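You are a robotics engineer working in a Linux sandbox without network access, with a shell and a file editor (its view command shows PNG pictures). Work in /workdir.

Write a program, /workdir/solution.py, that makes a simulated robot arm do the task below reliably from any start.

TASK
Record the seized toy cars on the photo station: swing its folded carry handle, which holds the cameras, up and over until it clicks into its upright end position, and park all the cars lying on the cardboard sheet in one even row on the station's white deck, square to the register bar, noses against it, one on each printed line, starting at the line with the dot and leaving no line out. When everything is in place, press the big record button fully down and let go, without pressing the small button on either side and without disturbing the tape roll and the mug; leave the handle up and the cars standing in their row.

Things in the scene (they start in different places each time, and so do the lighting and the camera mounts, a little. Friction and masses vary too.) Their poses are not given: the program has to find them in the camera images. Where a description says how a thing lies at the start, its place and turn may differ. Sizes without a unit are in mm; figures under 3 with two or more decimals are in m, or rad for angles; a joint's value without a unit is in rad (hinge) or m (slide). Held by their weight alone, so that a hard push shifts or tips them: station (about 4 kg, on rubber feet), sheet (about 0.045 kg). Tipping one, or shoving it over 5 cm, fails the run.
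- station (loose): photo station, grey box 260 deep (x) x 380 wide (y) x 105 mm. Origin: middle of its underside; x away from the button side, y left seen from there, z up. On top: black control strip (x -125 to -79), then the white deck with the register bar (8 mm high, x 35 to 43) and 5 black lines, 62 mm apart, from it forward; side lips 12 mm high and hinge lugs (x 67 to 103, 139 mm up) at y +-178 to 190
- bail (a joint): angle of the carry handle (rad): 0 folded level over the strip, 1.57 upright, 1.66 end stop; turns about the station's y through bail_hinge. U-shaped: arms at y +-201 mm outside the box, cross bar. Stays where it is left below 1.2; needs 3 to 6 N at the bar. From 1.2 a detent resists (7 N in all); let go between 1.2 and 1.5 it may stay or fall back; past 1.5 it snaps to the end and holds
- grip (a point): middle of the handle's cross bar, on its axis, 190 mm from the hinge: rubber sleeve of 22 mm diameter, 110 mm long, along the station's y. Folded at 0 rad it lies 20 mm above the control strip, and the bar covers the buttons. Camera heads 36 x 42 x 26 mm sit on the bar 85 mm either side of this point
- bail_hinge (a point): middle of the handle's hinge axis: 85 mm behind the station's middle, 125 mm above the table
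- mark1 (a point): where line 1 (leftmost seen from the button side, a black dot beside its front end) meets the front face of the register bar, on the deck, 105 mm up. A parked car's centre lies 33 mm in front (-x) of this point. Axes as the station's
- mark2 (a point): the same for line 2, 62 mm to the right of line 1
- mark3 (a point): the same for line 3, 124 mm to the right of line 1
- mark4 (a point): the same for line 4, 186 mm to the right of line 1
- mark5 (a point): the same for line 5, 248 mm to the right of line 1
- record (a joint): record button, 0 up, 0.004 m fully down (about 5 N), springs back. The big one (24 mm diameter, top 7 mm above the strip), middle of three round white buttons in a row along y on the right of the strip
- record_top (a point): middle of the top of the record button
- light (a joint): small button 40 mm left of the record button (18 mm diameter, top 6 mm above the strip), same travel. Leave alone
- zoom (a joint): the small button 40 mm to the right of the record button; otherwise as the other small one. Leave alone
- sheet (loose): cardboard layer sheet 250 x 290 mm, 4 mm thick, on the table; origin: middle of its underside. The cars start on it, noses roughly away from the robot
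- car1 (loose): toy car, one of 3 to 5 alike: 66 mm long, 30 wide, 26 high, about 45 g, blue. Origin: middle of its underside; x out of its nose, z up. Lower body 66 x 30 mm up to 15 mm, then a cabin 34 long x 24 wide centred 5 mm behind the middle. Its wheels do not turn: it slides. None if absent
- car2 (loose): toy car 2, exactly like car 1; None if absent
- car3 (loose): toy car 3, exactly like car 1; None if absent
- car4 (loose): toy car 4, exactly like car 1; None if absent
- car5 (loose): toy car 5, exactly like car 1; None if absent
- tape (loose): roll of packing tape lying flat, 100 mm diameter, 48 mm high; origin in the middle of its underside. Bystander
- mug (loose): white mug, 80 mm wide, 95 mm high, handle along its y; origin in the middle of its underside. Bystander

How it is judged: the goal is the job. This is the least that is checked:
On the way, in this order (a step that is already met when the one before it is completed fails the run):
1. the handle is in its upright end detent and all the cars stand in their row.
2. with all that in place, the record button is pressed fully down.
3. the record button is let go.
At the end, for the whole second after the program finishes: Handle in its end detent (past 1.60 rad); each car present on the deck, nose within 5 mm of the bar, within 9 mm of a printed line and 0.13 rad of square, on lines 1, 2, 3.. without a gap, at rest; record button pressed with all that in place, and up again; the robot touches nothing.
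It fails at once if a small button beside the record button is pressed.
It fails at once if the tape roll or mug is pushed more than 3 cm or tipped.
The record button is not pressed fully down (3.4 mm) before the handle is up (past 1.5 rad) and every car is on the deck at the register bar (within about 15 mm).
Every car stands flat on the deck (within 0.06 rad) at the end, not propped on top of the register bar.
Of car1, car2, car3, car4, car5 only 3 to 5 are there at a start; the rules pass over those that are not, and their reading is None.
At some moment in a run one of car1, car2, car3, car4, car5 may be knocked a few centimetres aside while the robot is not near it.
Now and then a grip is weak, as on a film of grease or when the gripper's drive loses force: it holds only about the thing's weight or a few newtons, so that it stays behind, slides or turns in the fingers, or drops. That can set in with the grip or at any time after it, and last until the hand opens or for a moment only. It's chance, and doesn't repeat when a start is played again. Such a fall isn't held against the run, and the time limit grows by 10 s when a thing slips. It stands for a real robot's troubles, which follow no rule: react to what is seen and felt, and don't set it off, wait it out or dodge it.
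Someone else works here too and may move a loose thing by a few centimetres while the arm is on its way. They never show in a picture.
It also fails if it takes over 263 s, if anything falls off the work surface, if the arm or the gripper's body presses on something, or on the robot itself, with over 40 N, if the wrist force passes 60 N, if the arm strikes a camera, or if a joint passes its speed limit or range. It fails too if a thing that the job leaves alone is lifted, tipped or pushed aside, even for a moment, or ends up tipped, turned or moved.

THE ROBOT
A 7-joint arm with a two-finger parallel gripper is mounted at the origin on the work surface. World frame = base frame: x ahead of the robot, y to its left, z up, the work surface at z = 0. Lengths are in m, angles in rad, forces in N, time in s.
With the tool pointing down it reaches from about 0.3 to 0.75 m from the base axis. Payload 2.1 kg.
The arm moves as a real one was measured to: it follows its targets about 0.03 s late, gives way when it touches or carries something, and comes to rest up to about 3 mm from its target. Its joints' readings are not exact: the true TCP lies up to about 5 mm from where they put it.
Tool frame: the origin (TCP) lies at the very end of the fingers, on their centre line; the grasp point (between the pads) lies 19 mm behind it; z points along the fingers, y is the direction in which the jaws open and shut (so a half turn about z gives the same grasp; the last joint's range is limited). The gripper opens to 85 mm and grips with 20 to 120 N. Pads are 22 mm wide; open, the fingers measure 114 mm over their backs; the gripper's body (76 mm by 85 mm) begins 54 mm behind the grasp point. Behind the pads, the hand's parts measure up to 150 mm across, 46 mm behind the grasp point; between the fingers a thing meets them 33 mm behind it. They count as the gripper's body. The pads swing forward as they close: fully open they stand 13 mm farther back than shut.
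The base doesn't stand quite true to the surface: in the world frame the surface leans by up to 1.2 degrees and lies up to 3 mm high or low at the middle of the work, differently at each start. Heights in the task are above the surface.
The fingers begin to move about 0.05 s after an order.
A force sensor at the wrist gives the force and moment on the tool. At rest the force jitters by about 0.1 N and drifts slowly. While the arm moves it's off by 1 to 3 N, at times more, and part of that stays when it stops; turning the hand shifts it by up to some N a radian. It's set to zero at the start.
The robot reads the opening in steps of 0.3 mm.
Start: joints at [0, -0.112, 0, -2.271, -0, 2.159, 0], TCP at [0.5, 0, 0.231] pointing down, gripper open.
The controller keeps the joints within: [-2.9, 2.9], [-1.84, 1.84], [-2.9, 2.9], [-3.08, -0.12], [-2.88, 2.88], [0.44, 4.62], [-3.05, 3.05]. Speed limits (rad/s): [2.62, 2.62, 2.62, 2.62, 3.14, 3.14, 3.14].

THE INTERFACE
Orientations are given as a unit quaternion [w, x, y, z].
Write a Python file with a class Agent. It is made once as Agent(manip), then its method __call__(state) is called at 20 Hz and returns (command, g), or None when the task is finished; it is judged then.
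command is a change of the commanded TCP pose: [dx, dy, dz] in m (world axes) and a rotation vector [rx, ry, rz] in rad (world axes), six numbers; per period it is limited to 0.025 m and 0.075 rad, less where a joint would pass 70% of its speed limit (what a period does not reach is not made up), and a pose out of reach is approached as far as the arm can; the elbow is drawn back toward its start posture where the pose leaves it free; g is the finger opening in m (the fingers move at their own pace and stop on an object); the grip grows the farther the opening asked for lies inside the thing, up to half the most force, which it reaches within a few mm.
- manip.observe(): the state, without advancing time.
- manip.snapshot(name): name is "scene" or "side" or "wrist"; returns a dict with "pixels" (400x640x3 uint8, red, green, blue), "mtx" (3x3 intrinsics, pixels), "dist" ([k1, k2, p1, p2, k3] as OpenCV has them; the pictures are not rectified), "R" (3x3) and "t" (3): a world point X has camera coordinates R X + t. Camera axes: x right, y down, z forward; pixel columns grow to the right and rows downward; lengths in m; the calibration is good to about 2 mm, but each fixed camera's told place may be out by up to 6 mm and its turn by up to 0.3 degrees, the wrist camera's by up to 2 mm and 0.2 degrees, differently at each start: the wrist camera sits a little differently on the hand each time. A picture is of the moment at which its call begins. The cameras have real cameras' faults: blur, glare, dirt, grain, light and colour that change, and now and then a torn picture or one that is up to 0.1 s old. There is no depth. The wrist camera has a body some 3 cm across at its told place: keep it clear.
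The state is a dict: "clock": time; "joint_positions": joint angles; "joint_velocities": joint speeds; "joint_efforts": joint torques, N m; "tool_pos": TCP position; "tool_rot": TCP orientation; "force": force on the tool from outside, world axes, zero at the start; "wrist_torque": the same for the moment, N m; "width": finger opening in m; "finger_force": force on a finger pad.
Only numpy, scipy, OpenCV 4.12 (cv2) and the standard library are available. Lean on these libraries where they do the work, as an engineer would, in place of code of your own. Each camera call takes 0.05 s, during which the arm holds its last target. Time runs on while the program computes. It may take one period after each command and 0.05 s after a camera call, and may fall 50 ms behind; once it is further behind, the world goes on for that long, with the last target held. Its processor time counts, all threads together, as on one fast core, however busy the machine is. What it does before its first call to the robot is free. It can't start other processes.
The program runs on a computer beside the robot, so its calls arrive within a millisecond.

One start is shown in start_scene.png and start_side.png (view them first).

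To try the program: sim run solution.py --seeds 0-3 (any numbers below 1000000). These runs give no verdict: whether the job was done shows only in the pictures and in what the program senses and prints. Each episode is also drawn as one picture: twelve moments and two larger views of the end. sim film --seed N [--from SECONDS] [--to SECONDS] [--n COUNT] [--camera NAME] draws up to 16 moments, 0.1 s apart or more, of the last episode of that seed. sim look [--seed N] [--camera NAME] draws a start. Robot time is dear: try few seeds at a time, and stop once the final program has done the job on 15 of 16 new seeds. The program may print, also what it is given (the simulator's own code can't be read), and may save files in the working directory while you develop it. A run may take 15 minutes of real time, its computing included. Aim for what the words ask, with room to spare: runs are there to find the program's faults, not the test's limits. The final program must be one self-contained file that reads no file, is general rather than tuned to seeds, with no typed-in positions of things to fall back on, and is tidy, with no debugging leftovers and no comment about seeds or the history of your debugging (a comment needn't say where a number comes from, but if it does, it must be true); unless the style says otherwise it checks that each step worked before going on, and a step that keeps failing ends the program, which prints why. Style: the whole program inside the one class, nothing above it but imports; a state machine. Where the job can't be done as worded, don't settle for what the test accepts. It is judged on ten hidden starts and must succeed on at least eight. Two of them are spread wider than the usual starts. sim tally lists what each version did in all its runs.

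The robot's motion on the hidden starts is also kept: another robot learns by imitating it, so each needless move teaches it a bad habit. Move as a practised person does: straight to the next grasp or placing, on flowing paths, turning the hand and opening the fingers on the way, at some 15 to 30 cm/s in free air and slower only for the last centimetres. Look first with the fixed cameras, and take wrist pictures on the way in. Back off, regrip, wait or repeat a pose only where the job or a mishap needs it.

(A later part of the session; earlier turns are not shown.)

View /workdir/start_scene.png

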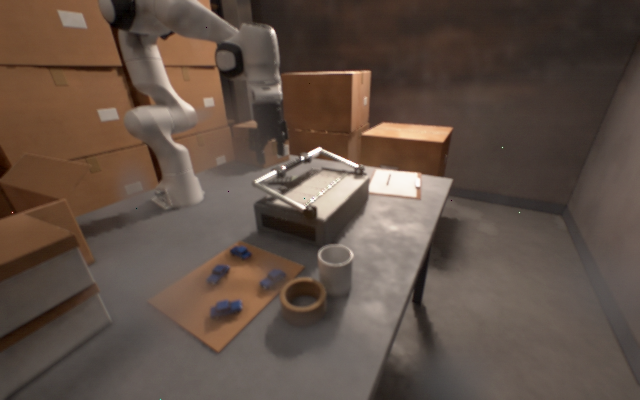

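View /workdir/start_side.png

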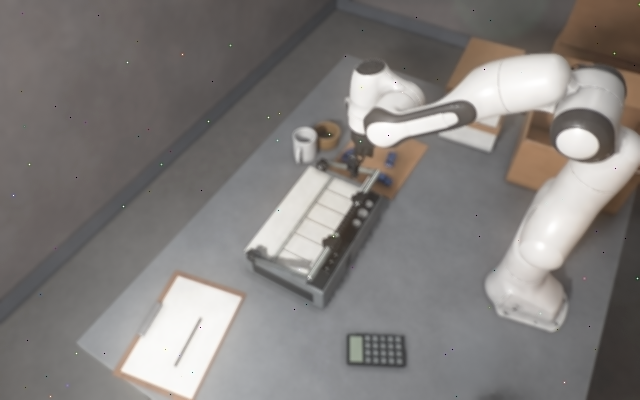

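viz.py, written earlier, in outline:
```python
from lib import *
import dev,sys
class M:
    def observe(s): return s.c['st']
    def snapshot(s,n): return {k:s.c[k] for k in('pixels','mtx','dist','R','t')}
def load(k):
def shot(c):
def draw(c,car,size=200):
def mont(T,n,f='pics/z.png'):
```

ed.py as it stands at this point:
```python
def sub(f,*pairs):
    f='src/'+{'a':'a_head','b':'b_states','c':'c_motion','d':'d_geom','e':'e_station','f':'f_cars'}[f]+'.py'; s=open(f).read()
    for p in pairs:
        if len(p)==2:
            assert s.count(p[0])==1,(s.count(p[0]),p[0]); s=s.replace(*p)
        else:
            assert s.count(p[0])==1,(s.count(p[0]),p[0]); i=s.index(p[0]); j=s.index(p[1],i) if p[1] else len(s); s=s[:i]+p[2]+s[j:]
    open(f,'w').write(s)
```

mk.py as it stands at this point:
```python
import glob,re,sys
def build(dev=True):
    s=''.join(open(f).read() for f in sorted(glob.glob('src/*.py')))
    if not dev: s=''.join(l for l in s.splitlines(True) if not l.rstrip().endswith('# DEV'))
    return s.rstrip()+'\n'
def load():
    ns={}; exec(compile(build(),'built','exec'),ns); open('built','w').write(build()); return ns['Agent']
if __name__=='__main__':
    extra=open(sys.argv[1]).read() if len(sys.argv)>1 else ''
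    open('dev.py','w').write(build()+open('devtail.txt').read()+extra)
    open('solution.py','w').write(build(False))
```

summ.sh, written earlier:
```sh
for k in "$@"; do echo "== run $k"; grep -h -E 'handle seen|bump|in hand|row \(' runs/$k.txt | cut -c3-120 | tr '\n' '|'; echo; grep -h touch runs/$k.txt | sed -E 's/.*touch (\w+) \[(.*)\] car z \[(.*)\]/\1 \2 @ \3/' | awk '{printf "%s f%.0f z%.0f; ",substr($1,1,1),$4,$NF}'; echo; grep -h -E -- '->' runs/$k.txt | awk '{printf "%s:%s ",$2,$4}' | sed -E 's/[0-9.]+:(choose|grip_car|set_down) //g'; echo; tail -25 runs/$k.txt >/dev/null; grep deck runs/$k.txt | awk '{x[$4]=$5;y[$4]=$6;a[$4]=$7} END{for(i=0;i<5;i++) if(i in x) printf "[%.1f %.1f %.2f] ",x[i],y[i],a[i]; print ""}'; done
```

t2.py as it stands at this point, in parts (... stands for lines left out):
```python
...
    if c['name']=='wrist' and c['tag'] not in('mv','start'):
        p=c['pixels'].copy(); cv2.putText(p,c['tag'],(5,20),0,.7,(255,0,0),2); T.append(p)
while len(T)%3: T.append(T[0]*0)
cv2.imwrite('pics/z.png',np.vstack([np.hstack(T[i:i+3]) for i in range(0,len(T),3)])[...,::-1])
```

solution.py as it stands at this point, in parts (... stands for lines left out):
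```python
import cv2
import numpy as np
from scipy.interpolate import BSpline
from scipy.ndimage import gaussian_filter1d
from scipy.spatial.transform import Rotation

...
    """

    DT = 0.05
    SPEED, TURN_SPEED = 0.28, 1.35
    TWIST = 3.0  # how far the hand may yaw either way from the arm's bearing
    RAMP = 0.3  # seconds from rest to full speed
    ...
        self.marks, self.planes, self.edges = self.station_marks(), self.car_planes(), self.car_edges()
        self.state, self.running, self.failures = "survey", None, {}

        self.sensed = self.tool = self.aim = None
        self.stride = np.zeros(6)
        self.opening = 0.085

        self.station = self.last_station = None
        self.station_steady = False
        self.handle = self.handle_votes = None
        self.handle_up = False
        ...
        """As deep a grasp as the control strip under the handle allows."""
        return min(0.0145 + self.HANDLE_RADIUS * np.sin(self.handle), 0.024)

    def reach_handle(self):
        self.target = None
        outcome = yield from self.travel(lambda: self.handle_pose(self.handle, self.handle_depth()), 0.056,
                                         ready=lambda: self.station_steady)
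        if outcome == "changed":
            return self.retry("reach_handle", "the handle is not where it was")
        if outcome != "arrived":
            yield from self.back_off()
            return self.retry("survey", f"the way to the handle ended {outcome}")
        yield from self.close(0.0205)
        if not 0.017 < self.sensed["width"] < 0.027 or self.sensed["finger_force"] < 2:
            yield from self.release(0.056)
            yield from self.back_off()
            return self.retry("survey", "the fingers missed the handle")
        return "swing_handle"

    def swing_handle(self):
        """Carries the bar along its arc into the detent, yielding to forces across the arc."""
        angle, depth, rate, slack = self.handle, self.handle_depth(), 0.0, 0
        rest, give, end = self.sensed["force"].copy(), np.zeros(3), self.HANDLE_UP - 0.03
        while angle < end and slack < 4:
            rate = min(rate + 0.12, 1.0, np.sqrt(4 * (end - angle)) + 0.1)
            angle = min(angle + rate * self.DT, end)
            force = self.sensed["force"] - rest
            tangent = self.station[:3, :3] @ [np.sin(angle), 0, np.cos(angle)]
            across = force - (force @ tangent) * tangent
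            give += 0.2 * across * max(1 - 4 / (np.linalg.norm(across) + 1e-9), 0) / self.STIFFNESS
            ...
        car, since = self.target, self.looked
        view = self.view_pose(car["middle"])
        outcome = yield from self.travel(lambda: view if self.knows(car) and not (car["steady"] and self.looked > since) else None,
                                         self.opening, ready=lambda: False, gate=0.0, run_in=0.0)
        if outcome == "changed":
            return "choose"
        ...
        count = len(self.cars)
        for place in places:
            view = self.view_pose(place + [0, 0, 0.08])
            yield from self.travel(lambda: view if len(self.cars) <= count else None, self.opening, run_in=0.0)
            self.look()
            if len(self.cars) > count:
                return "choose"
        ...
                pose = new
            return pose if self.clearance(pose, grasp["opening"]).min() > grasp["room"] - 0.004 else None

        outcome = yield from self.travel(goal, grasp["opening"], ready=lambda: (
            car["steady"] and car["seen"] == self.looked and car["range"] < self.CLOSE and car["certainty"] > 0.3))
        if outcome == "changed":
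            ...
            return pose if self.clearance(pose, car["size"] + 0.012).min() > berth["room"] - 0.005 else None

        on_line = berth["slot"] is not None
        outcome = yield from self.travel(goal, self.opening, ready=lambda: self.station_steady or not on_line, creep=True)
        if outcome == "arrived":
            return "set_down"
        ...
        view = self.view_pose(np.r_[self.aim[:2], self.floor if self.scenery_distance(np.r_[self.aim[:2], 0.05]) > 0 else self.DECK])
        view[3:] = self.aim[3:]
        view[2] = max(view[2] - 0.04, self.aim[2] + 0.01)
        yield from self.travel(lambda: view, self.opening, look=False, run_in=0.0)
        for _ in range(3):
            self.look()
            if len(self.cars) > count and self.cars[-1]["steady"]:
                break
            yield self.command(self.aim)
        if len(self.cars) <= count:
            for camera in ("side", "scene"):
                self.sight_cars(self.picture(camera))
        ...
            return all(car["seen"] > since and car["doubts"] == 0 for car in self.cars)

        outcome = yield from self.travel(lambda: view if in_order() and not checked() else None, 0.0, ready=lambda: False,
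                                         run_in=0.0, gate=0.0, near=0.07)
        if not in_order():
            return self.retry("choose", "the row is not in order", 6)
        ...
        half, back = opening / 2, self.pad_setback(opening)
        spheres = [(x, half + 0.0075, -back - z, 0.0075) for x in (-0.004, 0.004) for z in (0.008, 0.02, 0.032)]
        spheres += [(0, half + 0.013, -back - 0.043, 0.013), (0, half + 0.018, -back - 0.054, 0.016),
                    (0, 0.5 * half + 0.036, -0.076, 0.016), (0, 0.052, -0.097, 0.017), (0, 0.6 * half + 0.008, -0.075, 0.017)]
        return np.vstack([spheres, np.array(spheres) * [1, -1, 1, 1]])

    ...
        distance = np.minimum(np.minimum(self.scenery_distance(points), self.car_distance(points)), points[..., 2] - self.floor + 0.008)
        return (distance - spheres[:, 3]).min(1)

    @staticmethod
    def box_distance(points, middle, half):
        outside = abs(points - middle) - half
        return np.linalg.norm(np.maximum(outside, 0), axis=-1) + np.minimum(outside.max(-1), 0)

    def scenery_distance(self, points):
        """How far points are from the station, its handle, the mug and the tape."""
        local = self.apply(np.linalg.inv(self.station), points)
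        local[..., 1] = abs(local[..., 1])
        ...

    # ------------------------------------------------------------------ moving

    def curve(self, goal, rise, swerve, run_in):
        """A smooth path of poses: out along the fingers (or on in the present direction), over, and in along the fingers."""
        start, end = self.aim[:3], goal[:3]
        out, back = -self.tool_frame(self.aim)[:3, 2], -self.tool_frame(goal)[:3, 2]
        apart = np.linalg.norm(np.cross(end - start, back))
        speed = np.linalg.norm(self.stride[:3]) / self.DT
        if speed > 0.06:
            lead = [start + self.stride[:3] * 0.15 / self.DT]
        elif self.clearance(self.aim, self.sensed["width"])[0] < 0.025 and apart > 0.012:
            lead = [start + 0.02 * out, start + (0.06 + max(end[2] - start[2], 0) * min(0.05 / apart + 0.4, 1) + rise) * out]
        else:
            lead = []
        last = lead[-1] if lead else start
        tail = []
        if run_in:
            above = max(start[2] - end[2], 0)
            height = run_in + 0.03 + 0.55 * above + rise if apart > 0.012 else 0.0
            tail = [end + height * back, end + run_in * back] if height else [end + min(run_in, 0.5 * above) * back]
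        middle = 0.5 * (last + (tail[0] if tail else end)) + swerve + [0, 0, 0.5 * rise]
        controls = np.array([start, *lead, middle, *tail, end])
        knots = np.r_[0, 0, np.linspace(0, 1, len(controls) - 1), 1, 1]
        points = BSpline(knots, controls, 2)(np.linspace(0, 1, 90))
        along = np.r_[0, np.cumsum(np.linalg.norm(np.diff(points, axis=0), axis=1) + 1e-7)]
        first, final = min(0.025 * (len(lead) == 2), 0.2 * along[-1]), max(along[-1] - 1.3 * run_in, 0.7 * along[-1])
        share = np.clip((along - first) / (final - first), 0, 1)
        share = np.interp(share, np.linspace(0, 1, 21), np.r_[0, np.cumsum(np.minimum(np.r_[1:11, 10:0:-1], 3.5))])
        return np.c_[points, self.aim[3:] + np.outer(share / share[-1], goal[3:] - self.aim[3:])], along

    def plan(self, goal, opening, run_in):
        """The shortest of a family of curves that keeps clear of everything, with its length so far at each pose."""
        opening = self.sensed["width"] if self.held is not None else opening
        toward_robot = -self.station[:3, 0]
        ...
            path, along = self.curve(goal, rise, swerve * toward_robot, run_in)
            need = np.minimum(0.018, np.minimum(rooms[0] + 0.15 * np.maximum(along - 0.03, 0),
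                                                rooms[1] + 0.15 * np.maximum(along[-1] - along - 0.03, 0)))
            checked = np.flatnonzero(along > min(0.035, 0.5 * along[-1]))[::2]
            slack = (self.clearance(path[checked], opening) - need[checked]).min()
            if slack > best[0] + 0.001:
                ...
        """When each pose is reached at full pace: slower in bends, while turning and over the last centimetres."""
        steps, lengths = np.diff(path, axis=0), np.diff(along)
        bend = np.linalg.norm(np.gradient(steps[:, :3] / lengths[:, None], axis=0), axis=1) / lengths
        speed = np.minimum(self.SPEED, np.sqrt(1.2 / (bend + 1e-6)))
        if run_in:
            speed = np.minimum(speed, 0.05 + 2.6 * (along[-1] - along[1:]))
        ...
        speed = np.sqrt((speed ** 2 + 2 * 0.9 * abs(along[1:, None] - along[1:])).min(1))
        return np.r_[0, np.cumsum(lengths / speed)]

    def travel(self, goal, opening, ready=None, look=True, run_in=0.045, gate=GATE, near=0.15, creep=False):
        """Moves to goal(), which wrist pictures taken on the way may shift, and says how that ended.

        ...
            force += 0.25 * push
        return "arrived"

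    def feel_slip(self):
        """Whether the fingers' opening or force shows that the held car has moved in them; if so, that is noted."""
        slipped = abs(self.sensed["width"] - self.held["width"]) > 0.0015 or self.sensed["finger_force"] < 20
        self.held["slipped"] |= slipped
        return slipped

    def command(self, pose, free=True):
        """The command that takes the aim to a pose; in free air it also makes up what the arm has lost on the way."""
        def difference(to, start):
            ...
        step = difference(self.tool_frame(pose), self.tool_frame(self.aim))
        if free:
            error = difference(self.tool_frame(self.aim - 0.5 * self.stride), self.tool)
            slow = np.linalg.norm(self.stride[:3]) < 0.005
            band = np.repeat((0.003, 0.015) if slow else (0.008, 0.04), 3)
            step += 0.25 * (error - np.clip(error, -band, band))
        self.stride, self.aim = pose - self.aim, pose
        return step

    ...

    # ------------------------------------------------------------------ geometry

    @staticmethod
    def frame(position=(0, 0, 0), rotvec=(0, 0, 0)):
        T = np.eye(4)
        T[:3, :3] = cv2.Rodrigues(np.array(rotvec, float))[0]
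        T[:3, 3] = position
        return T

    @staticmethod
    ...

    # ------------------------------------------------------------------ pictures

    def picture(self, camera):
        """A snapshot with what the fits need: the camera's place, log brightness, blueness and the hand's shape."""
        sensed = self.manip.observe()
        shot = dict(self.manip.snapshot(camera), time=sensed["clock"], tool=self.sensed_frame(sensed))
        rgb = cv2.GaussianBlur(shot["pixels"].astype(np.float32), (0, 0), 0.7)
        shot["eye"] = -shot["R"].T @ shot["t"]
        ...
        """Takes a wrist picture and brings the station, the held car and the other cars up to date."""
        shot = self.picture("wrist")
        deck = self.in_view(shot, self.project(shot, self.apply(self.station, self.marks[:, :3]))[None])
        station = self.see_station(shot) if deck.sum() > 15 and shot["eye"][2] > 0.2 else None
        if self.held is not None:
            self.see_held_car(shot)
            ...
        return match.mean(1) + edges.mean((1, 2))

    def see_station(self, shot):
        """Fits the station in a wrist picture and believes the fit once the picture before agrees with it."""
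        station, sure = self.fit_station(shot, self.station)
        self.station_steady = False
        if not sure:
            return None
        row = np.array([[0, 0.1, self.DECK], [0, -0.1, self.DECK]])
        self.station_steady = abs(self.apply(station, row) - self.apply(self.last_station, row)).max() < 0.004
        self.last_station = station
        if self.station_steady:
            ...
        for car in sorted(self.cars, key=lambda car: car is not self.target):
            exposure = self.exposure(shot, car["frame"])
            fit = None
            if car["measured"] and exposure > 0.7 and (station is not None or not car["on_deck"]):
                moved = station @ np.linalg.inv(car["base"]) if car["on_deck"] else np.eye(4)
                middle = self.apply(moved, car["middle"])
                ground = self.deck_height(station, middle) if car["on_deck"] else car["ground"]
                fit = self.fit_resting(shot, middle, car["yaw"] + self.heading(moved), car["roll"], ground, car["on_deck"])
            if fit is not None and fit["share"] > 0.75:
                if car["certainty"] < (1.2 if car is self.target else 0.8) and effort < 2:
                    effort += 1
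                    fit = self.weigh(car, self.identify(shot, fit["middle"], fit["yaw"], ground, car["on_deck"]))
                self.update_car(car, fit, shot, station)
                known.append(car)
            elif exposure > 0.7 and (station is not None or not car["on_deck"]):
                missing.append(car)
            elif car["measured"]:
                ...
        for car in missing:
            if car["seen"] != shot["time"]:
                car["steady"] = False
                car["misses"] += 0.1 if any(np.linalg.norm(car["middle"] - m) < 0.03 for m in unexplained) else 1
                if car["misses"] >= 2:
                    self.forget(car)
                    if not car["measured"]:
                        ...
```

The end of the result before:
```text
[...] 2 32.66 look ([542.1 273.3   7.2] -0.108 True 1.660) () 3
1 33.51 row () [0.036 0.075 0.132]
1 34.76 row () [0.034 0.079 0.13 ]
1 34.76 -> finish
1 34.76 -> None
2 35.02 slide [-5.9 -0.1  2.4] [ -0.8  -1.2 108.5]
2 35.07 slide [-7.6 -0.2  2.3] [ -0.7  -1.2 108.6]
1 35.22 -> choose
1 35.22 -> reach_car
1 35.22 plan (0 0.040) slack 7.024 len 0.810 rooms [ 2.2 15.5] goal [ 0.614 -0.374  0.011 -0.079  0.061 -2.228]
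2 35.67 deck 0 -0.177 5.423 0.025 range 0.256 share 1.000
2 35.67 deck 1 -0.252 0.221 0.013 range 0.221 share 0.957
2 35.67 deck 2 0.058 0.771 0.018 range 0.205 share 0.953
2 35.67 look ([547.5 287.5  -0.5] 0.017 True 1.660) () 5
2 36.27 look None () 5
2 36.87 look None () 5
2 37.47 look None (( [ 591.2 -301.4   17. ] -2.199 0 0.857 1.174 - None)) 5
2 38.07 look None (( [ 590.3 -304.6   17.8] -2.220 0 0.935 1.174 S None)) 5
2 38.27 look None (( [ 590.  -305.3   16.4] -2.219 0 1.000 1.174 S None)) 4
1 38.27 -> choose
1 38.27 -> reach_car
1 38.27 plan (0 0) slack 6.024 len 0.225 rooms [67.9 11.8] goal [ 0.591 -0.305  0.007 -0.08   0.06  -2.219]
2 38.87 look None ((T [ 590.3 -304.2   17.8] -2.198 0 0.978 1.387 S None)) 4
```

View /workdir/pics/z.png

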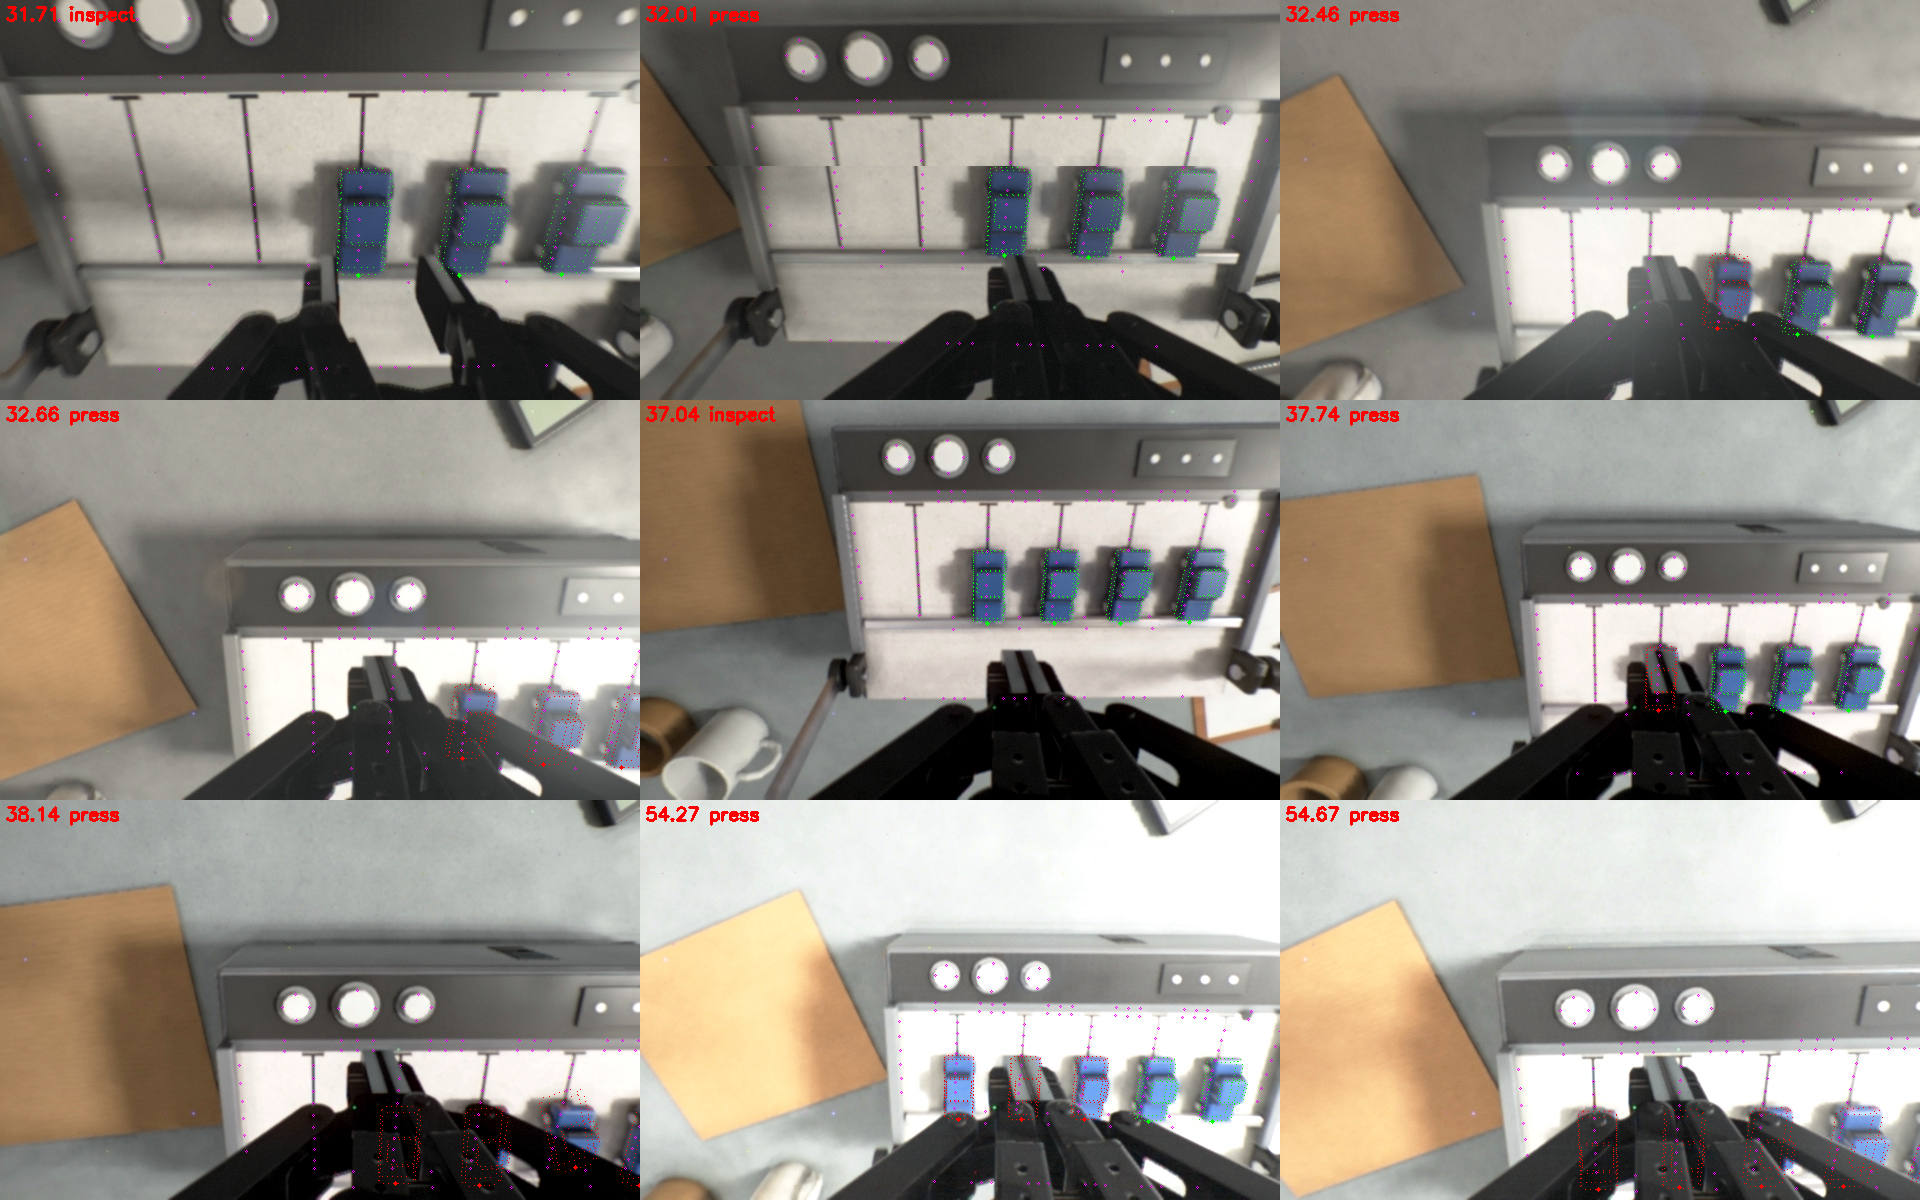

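```bash
cd /workdir; cat > t17.py <<'E'
from viz import *
R=[]
for k in range(4,11):
    for c in load(k)[1]:
        g=c['pixels'][...,1].astype(np.float32); g=cv2.blur(g,(5,1)); e=(np.diff(g,axis=0)**2).mean(1)
        r=e[1:-1]/(np.maximum(e[:-2],e[2:])+1); R.append((r.max(),k,c['time'],c['name'],r.argmax()))
R.sort(reverse=True); print(len(R)); print(np.array([r[0] for r in R[:110]]).round(1)); print([r for r in R if r[1]==8 and abs(r[2]-32.01)<.02])
E
python3 t17.py; cat > plot.py <<'E'
import pickle,sys,cv2,numpy as np
log,_=pickle.load(open(f'runs/{sys.argv[1]}.pkl','rb')); t0,t1=map(float,sys.argv[2:4])
L=[l for l in log if t0<=l[0]['clock']<=t1]; t=np.array([l[0]['clock'] for l in L]); P=np.array([l[0]['tool_pos'] for l in L]); q7=np.array([l[0]['joint_positions'][6] for l in L])
im=np.full((1100,1800,3),255,np.uint8); cols={}; rng=np.random.default_rng(3)
v=np.r_[0,np.linalg.norm(np.diff(P,axis=0),axis=1)/np.diff(t)]; X=(t-t[0])/(t[-1]-t[0])*1780+10
for y in(0,.1,.2,.3): cv2.line(im,(0,int(1080-y*1200)),(1800,int(1080-y*1200)),(210,210,210))
for s in range(int(t[0])+1,int(t[-1])+1): cv2.putText(im,str(s),(int((s-t[0])/(t[-1]-t[0])*1780),1097),0,.4,(0,0,0))
for i in range(1,len(L)):
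    c=cols.setdefault(L[i][2],tuple(int(x) for x in rng.integers(0,220,3)))
    f=lambda p:(int(450+p[1]*1000),int(p[0]*1000-200)); g=lambda p:(int(1350+p[1]*1000),int(550-p[2]*1000))
    cv2.line(im,f(P[i-1]),f(P[i]),c,1,16); cv2.line(im,g(P[i-1]),g(P[i]),c,1,16); cv2.line(im,(int(X[i-1]),int(1080-v[i-1]*1200)),(int(X[i]),int(1080-v[i]*1200)),c,1,16)
for i,(k,c) in enumerate(cols.items()): cv2.putText(im,k,(10,20+20*i),0,.6,c,2)
cv2.imwrite('pics/z.png',im)
E
python3 plot.py 10 0 50
```

View /workdir/pics/z.png

```text
745
[306.3 268.3 134.9  58.7  57.1  48.6  42.   38.8  36.9  36.2  34.5  31.4  28.   27.9  27.6  23.5  22.8  21.2  21.2  20.3  16.8  15.1  14.5  11.8  11.5  10.6  10.6  10.6   9.5   8.8   8.4   7.5   7.3   7.2   7.    7.
   6.9   6.8   6.5   6.3   6.3   6.2   5.9   5.4   5.4   5.3   5.2   4.8   4.7   4.7   4.6   4.6   4.5   4.4   4.3   4.2   4.1   4.    4.    4.    4.    3.9   3.8   3.8   3.8   3.8   3.7   3.7   3.6   3.6   3.6   3.5
   3.4   3.4   3.4   3.4   3.3   3.3   3.3   3.3   3.3   3.3   3.2   3.2   3.2   3.2   3.2   3.2   3.2   3.2   3.2   3.2   3.1   3.1   3.1   3.1   3.1   3.1   3.1   3.1   3.1   3.1   3.1   3.1   3.    3.    3.    3.
   3.    3. ]
[(np.float32(58.74021), 8, 32.0083, 'wrist', np.int64(164))]
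```

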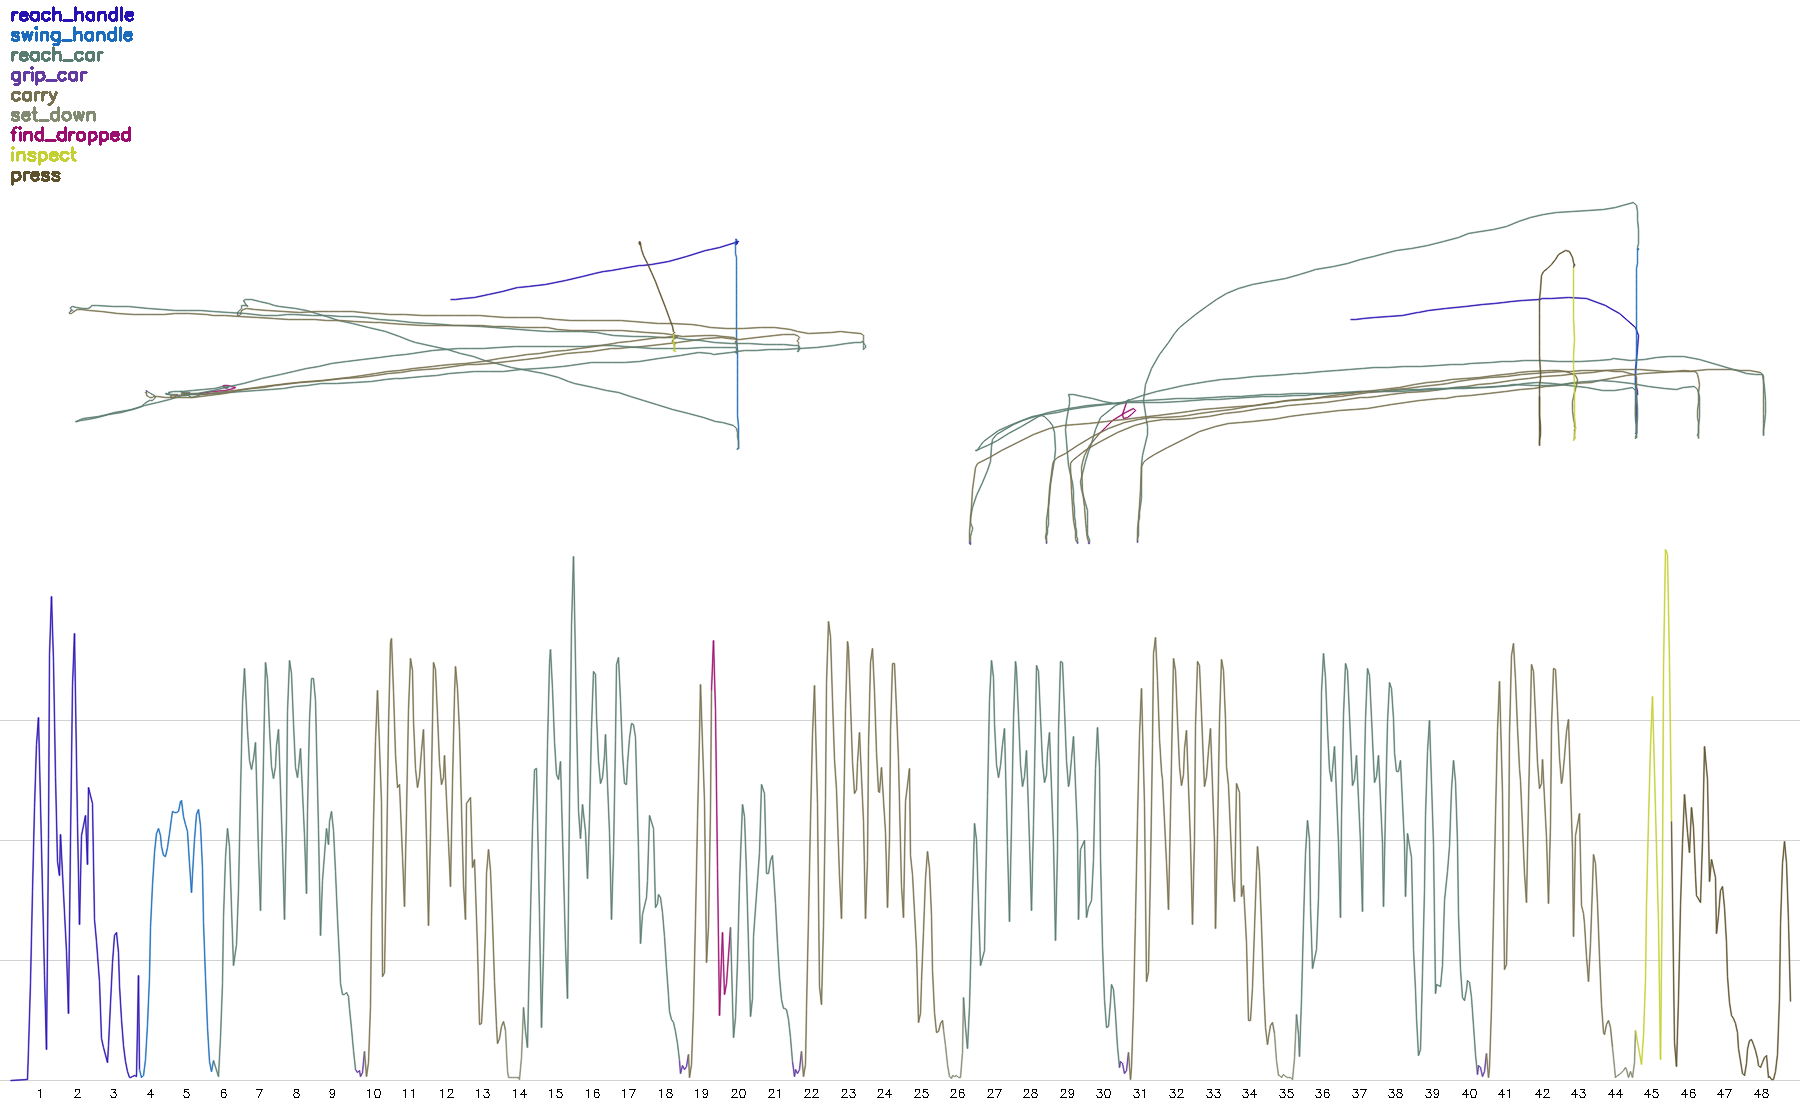

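```bash
cd /workdir; python3 - <<'E'
from ed import sub
sub('a',("from scipy.interpolate import BSpline\n",""),("SPEED, TURN_SPEED = 0.28, 1.35","SPEED, TURN_SPEED = 0.27, 1.3"))
sub('c',
("(0, 0.052, -0.097, 0.017), (0, 0.6 * half + 0.008, -0.075, 0.017)]","(0, 0.052, -0.097, 0.017), (0, 0.6 * half + 0.008, -0.075, 0.017),\n                    (0, 0.7 * half + 0.033, -back - 0.065, 0.013), (0, 0.25 * half + 0.049, -0.087, 0.014)]"),
('    def curve(','    def plan(','''    def curve(self, goal, rise, swerve, run_in):
        """A rounded path of poses: out along the fingers (or on in the present direction), over, and in along the fingers."""
        start, end = self.aim[:3], goal[:3]
        out, back = -self.tool_frame(self.aim)[:3, 2], -self.tool_frame(goal)[:3, 2]
        apart, climb = np.linalg.norm(np.cross(end - start, back)), end[2] - start[2]
        lift = min(0.07, 0.025 + 0.6 * apart) + rise
        first, last, lifting = start, end, False
        if np.linalg.norm(self.stride[:3]) > 0.003:
            first = start + self.stride[:3] * 0.17 / self.DT
        elif self.clearance(self.aim, self.sensed["width"])[0] < 0.025 and apart > 0.012:
            first, lifting = start + (lift + max(climb, 0) * min(0.05 / apart + 0.35, 1)) * out, True
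        if run_in and apart > 0.012:
            last = end + (lift + 0.008 + 0.4 * max(-climb, 0)) * back
        share = np.linspace(0, 1, 9)[:, None]
        corners = np.vstack([start, first + share * (last - first) + 4 * share * (1 - share) * (swerve + [0, 0, 0.4 * rise]), end])
        along = self.lengths(corners)
        points = np.array([np.interp(np.linspace(0, along[-1], 121), along, column) for column in corners.T]).T
        mirrored = np.vstack([2 * start - points[:0:-1], points, 2 * end - points[-2::-1]])
        points = gaussian_filter1d(mirrored, 120 * min(0.028 / along[-1], 0.11), axis=0)[120:241]
        along = self.lengths(points)
        begin, finish = min(0.025 * lifting, 0.2 * along[-1]), max(along[-1] - 0.06 * run_in, 0.7 * along[-1])
        eased = np.r_[0, np.cumsum(np.minimum(np.r_[1:11, 10:0:-1], 3.5))]
        share = np.interp(along, np.linspace(begin, finish, len(eased)), eased / eased[-1])
        return np.c_[points, self.aim[3:] + np.outer(share, goal[3:] - self.aim[3:])], along

    @staticmethod
    def lengths(points):
        return np.r_[0, np.cumsum(np.linalg.norm(np.diff(points, axis=0), axis=1) + 1e-7)]

'''),
("0.5 * along[-1]))[::2]","0.5 * along[-1]))[::3]"),
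("np.sqrt(1.2 / (bend + 1e-6))","np.sqrt(1.4 / (bend + 1e-6))"),
('    def travel(','    def feel_slip','''    def travel(self, goal, opening, ready=None, look=True, run_in=True, near=0.16):
        """Moves to goal(), which wrist pictures taken on the way may shift, and says how that ended.

        After each picture near the goal, ready() says whether the goal is confirmed (None: that picture tells
        nothing); only then does the hand pass the gate. The outcome is "arrived", "changed" (the goal is void or
        far off), "unseen" (never confirmed), "bumped" or "dropped".
        """
        planned = goal()
        if planned is None:
            return "changed"
        path, along = self.plan(planned, opening, run_in)
        times = self.timetable(path, along, run_in)
        gate = self.GATE if run_in else 0.0
        gate_time = np.interp(along[-1] - gate, along, times)
        rate = min(np.linalg.norm(self.stride[:3]) / np.interp(self.DT, times, along), 1.0)
        far_looks = [mark for mark in (0.045, along[-1] - near - 0.11) if 0.04 < mark < along[-1] - near - 0.04]
        clock, waited, owed, due = 0.0, 0.0, 0.0, False
        shift, wanted, force = np.zeros(6), np.zeros(6), self.sensed["force"].copy()
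        confirmed, arrived = ready is None, False
        while not arrived:
            gone = np.interp(clock, times, along)
            left = along[-1] - gone
            if gone > min(0.035, 0.5 * along[-1]) or clock >= gate_time:
                self.opening = opening
            if due:
                self.look()
                new = goal()
                if new is None or np.linalg.norm(new[:3] - planned[:3]) > 0.06 or abs(new[3:] - planned[3:]).max() > 0.5:
                    return "changed"
                wanted = new - planned
                if ready is not None and left < gate + 0.085 and ready() is not None:
                    confirmed = ready()
            if self.held is not None and self.feel_slip():
                if self.sensed["width"] < self.held["size"] - 0.011:
                    return "dropped"
                new = goal()
                wanted = wanted if new is None else new - planned
            lag = np.linalg.norm((wanted - shift) / [0.007, 0.007, 0.007, 0.04, 0.04, 0.04])
            shift += (wanted - shift) * min(0.4, 1 / (lag + 1e-9))
            may_pass = confirmed and (lag < 1.2 or clock > gate_time)
            ahead = max((times[-1] if may_pass else gate_time) - clock, 0)
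            rate = min(1.0, rate + self.DT / self.RAMP, max(np.sqrt(2 * ahead / self.RAMP), 0.4 * may_pass))

            # A picture holds the arm's target for a period; a longer step before and after it keeps the pace even.
            due = look and self.sensed["clock"] + self.DT - self.looked > 0.19 and (
                left < near and (left > gate + 0.012 or not confirmed) or bool(far_looks) and gone > far_looks[0])
            if due and far_looks:
                far_looks = [mark for mark in far_looks if mark > gone + 0.05]
            periods, owed = 1 + owed + 0.5 * due, 0.5 * due
            turning = np.linalg.norm((self.pose_at(clock + rate * self.DT, times, path) - self.pose_at(clock, times, path))[3:])
            step = rate * self.DT * min(periods, max(0.072 / (turning + 1e-9), 1))
            clock, arrived = clock + min(step, ahead), may_pass and step >= ahead
            waited += self.DT * (ahead < 1e-6)
            if waited > 1.0:
                return "unseen"
            yield self.command(self.pose_at(clock, times, path) + shift, periods=max(step / (rate * self.DT + 1e-9), 1))

            push = self.sensed["force"] - force
            force += 0.25 * push
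            if gone > min(0.02, 0.5 * along[-1]) and np.linalg.norm(push) > (7 if left < 0.03 else 14):
                self.note('bump', push, left)  # DEV
                self.stride[:] = 0
                if left > (0.008 if self.held is None else 0.025):
                    return "bumped"
                yield self.command(self.aim + np.r_[0, 0, 0.003, 0, 0, 0], free=False)
                break
        return "arrived"

    @staticmethod
    def pose_at(clock, times, path):
        return np.array([np.interp(clock, times, column) for column in path.T])

'''),
("def command(self, pose, free=True):","def command(self, pose, free=True, periods=1):"),
("self.stride, self.aim = pose - self.aim, pose","self.stride, self.aim = (pose - self.aim) / periods, pose"),
("(0.003, 0.015) if slow else (0.008, 0.04)","(0.003, 0.015) if slow else (0.013, 0.05)"),
("slow = np.linalg.norm(self.stride[:3]) < 0.005","slow = np.linalg.norm(self.stride[:3]) < 0.0045 and self.sensed[\"clock\"] - self.looked > 0.17"),
)
sub('d',('''        sensed = self.manip.observe()
''','''        self.keep''','''        for _ in range(3):
            sensed = self.manip.observe()
            shot = dict(self.manip.snapshot(camera), time=sensed["clock"], tool=self.sensed_frame(sensed))
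            if not self.torn(shot["pixels"]):
                break
'''),
('''    def picture(self''','''    @staticmethod
    def torn(pixels):
        """Whether two neighbouring rows differ far more than the lens's blur allows."""
        change = (np.diff(cv2.blur(pixels[..., 1].astype(np.float32), (5, 1)), axis=0) ** 2).mean(1)
        return (change[1:-1] / (np.maximum(change[:-2], change[2:]) + 1)).max() > 7

    def picture(self'''),
('''        station = self.see_station(shot) if''','''        self.station_steady = None
        station = self.see_station(shot) if'''))
sub('e',('''        self.station_steady = False
        if not sure''','''        if not sure'''),("self.station_steady = abs(self.apply(station, row) - self.apply(self.last_station, row)).max() < 0.004","""self.station_steady = any(abs(self.apply(station, row) - self.apply(other, row)).max() < 0.0045
                                  for other in (self.last_station, self.station))"""),
("believes the fit once the picture before agrees with it.","believes the fit if the belief or the picture before agrees with it."))
sub('f',('''car["certainty"] < (1.2 if car is self.target else 0.8) and effort < 2:''','''car["certainty"] < (1.2 if car is self.target else 0.8) and effort < (2 if station is None else 1):'''),
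('''for m in unexplained) else 1
''','''for m in unexplained) else 2 - car["on_deck"]
'''),
('''            if car["measured"] and exposure > 0.7 and (station is not None or not car["on_deck"]):''','''            judged = exposure > (0.7 if car["slot"] is None else 0.9) and (station is not None or not car["on_deck"])
            if car["measured"] and judged:'''),
('''            elif exposure > 0.7 and (station is not None or not car["on_deck"]):''','''            elif judged:'''),
)
sub('b',("self.station_steady = False","self.station_steady = None"),
("ready=lambda: False, gate=0.0, run_in=0.0)","ready=lambda: False, run_in=False)"),
("self.opening, run_in=0.0)\n            self.look()","self.opening, run_in=False)\n            self.look()"),
("look=False, run_in=0.0)","look=False, run_in=False)"),("run_in=0.0, gate=0.0, near=0.07)","run_in=False, near=0.08)"),
("ready=lambda: self.station_steady or not on_line, creep=True)","ready=(lambda: self.station_steady) if on_line else None)"),
('''        outcome = yield from self.travel(goal, grasp["opening"], ready=lambda: (''','''        if outcome == "changed"''','''        def ready():
            if car["seen"] != self.looked and car["steady"]:
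                return None
            return car["steady"] and car["range"] < self.CLOSE and car["certainty"] > 0.3

        outcome = yield from self.travel(goal, grasp["opening"], ready)
'''),
('''    def reach_handle(self):''','''        if not 0.017 <''','''    def reach_handle(self):
        def goal():
            return self.handle_pose(self.handle, self.handle_depth())

        self.target = None
        outcome = yield from self.travel(goal, 0.056, ready=lambda: self.station_steady)
        if outcome == "arrived":
            self.look()
            if self.station_steady is False:
                self.look()
            if np.linalg.norm(goal()[:2] - self.aim[:2]) > 0.005:
                outcome = yield from self.travel(goal, 0.056, look=False, run_in=False)
        if outcome == "arrived":
            return "grip_handle"
        if outcome != "changed":
            yield from self.back_off()
        return self.retry("survey" if outcome == "unseen" else "reach_handle", f"the way to the handle ended {outcome}")

    def grip_handle(self):
        self.rest_force = self.sensed["force"].copy()
        yield from self.close(0.0205)
'''),
('''        rest, give, end = self.sensed["force"].copy(), np.zeros(3), self.HANDLE_UP - 0.03
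''','''        give, end = self.aim[:3] - self.handle_pose(angle, depth)[:3], self.HANDLE_UP - 0.03
'''),
('force = self.sensed["force"] - rest\n            tangent','force = self.sensed["force"] - self.rest_force\n            tangent'),
("self.sensed = self.tool = self.aim = None","self.sensed = self.tool = self.aim = self.rest_force = None"),
)
E
python3 mk.py; grep -n 'creep\|gate=' dev.py; sim run dev.py --seeds 2-3; bash summ.sh 11 12; python3 plot.py 12 0 50
```

View /workdir/pics/z.png

```text
seed 2: ran (34.16 s, 0.66 s of it while the program computed)
  peaks (forces smoothed over 0.04 s; joint_speed as a share of its limit): {'wrist_N': 16.8, 'joint_speed': 0.64}; upsets: ['station was moved 19 mm at 2.7 s']
  printed:
    Done at 32.8 s: handle up, 3 cars in their row, record pressed.
    run 11
seed 3: ran (44.55 s, 1.0 s of it while the program computed)
  peaks (forces smoothed over 0.04 s; joint_speed as a share of its limit): {'wrist_N': 17.59, 'joint_speed': 0.63}; upsets: ['station was moved 25 mm at 1.4 s', 'car4 knocked at 32.2 s']
  printed:
    34.3 s: the car is not as it was; trying again.
    Done at 43.2 s: handle up, 4 cars in their row, record pressed.
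    run 12
seed 2 drawn, picture: /workdir/pics/film_26_2.png
seed 3 drawn, picture: /workdir/pics/film_26_3.png
2 run
== run 11
0.00 handle seen at 0.200 1.297|5.42 handle seen at 1.650 1.119|31.51 row () [0.065 0.109 0.142]|32.81 row () [0.057 0.108 0.142]|
T f3 z108; T f3 z108; T f6 z106; 
0.00:reach_handle 3.12:grip_handle 3.52:swing_handle 5.42:reach_car 9.03:carry 12.72:reach_car 16.52:carry 20.66:reach_car 24.86:carry 29.36:inspect 30.06:press 32.81:finish 32.81:None 
[2.7 2.2 0.05] [2.5 1.5 0.03] [-0.9 1.2 -0.02] 
== run 12
0.00 handle seen at 0.070 1.938|5.98 handle seen at 1.620 1.399|41.90 row () [0.094 0.137 0.145 0.192]|43.20 row () [0.009 0.057 0.091 0.097]|
T f8 z100; T f5 z107; T f3 z108; T f4 z107; 
0.00:reach_handle 3.63:grip_handle 3.98:swing_handle 5.98:reach_car 9.83:carry 15.03:reach_car 19.28:carry 23.48:reach_car 27.75:carry 32.00:reach_car 34.30:reach_car 35.70:carry 39.65:inspect 40.30:press 43.20:finish 43.20:None 
[1.9 3.6 0.05] [2.0 1.3 0.04] [-1.4 0.0 0.02] [-1.6 0.8 0.01]
```

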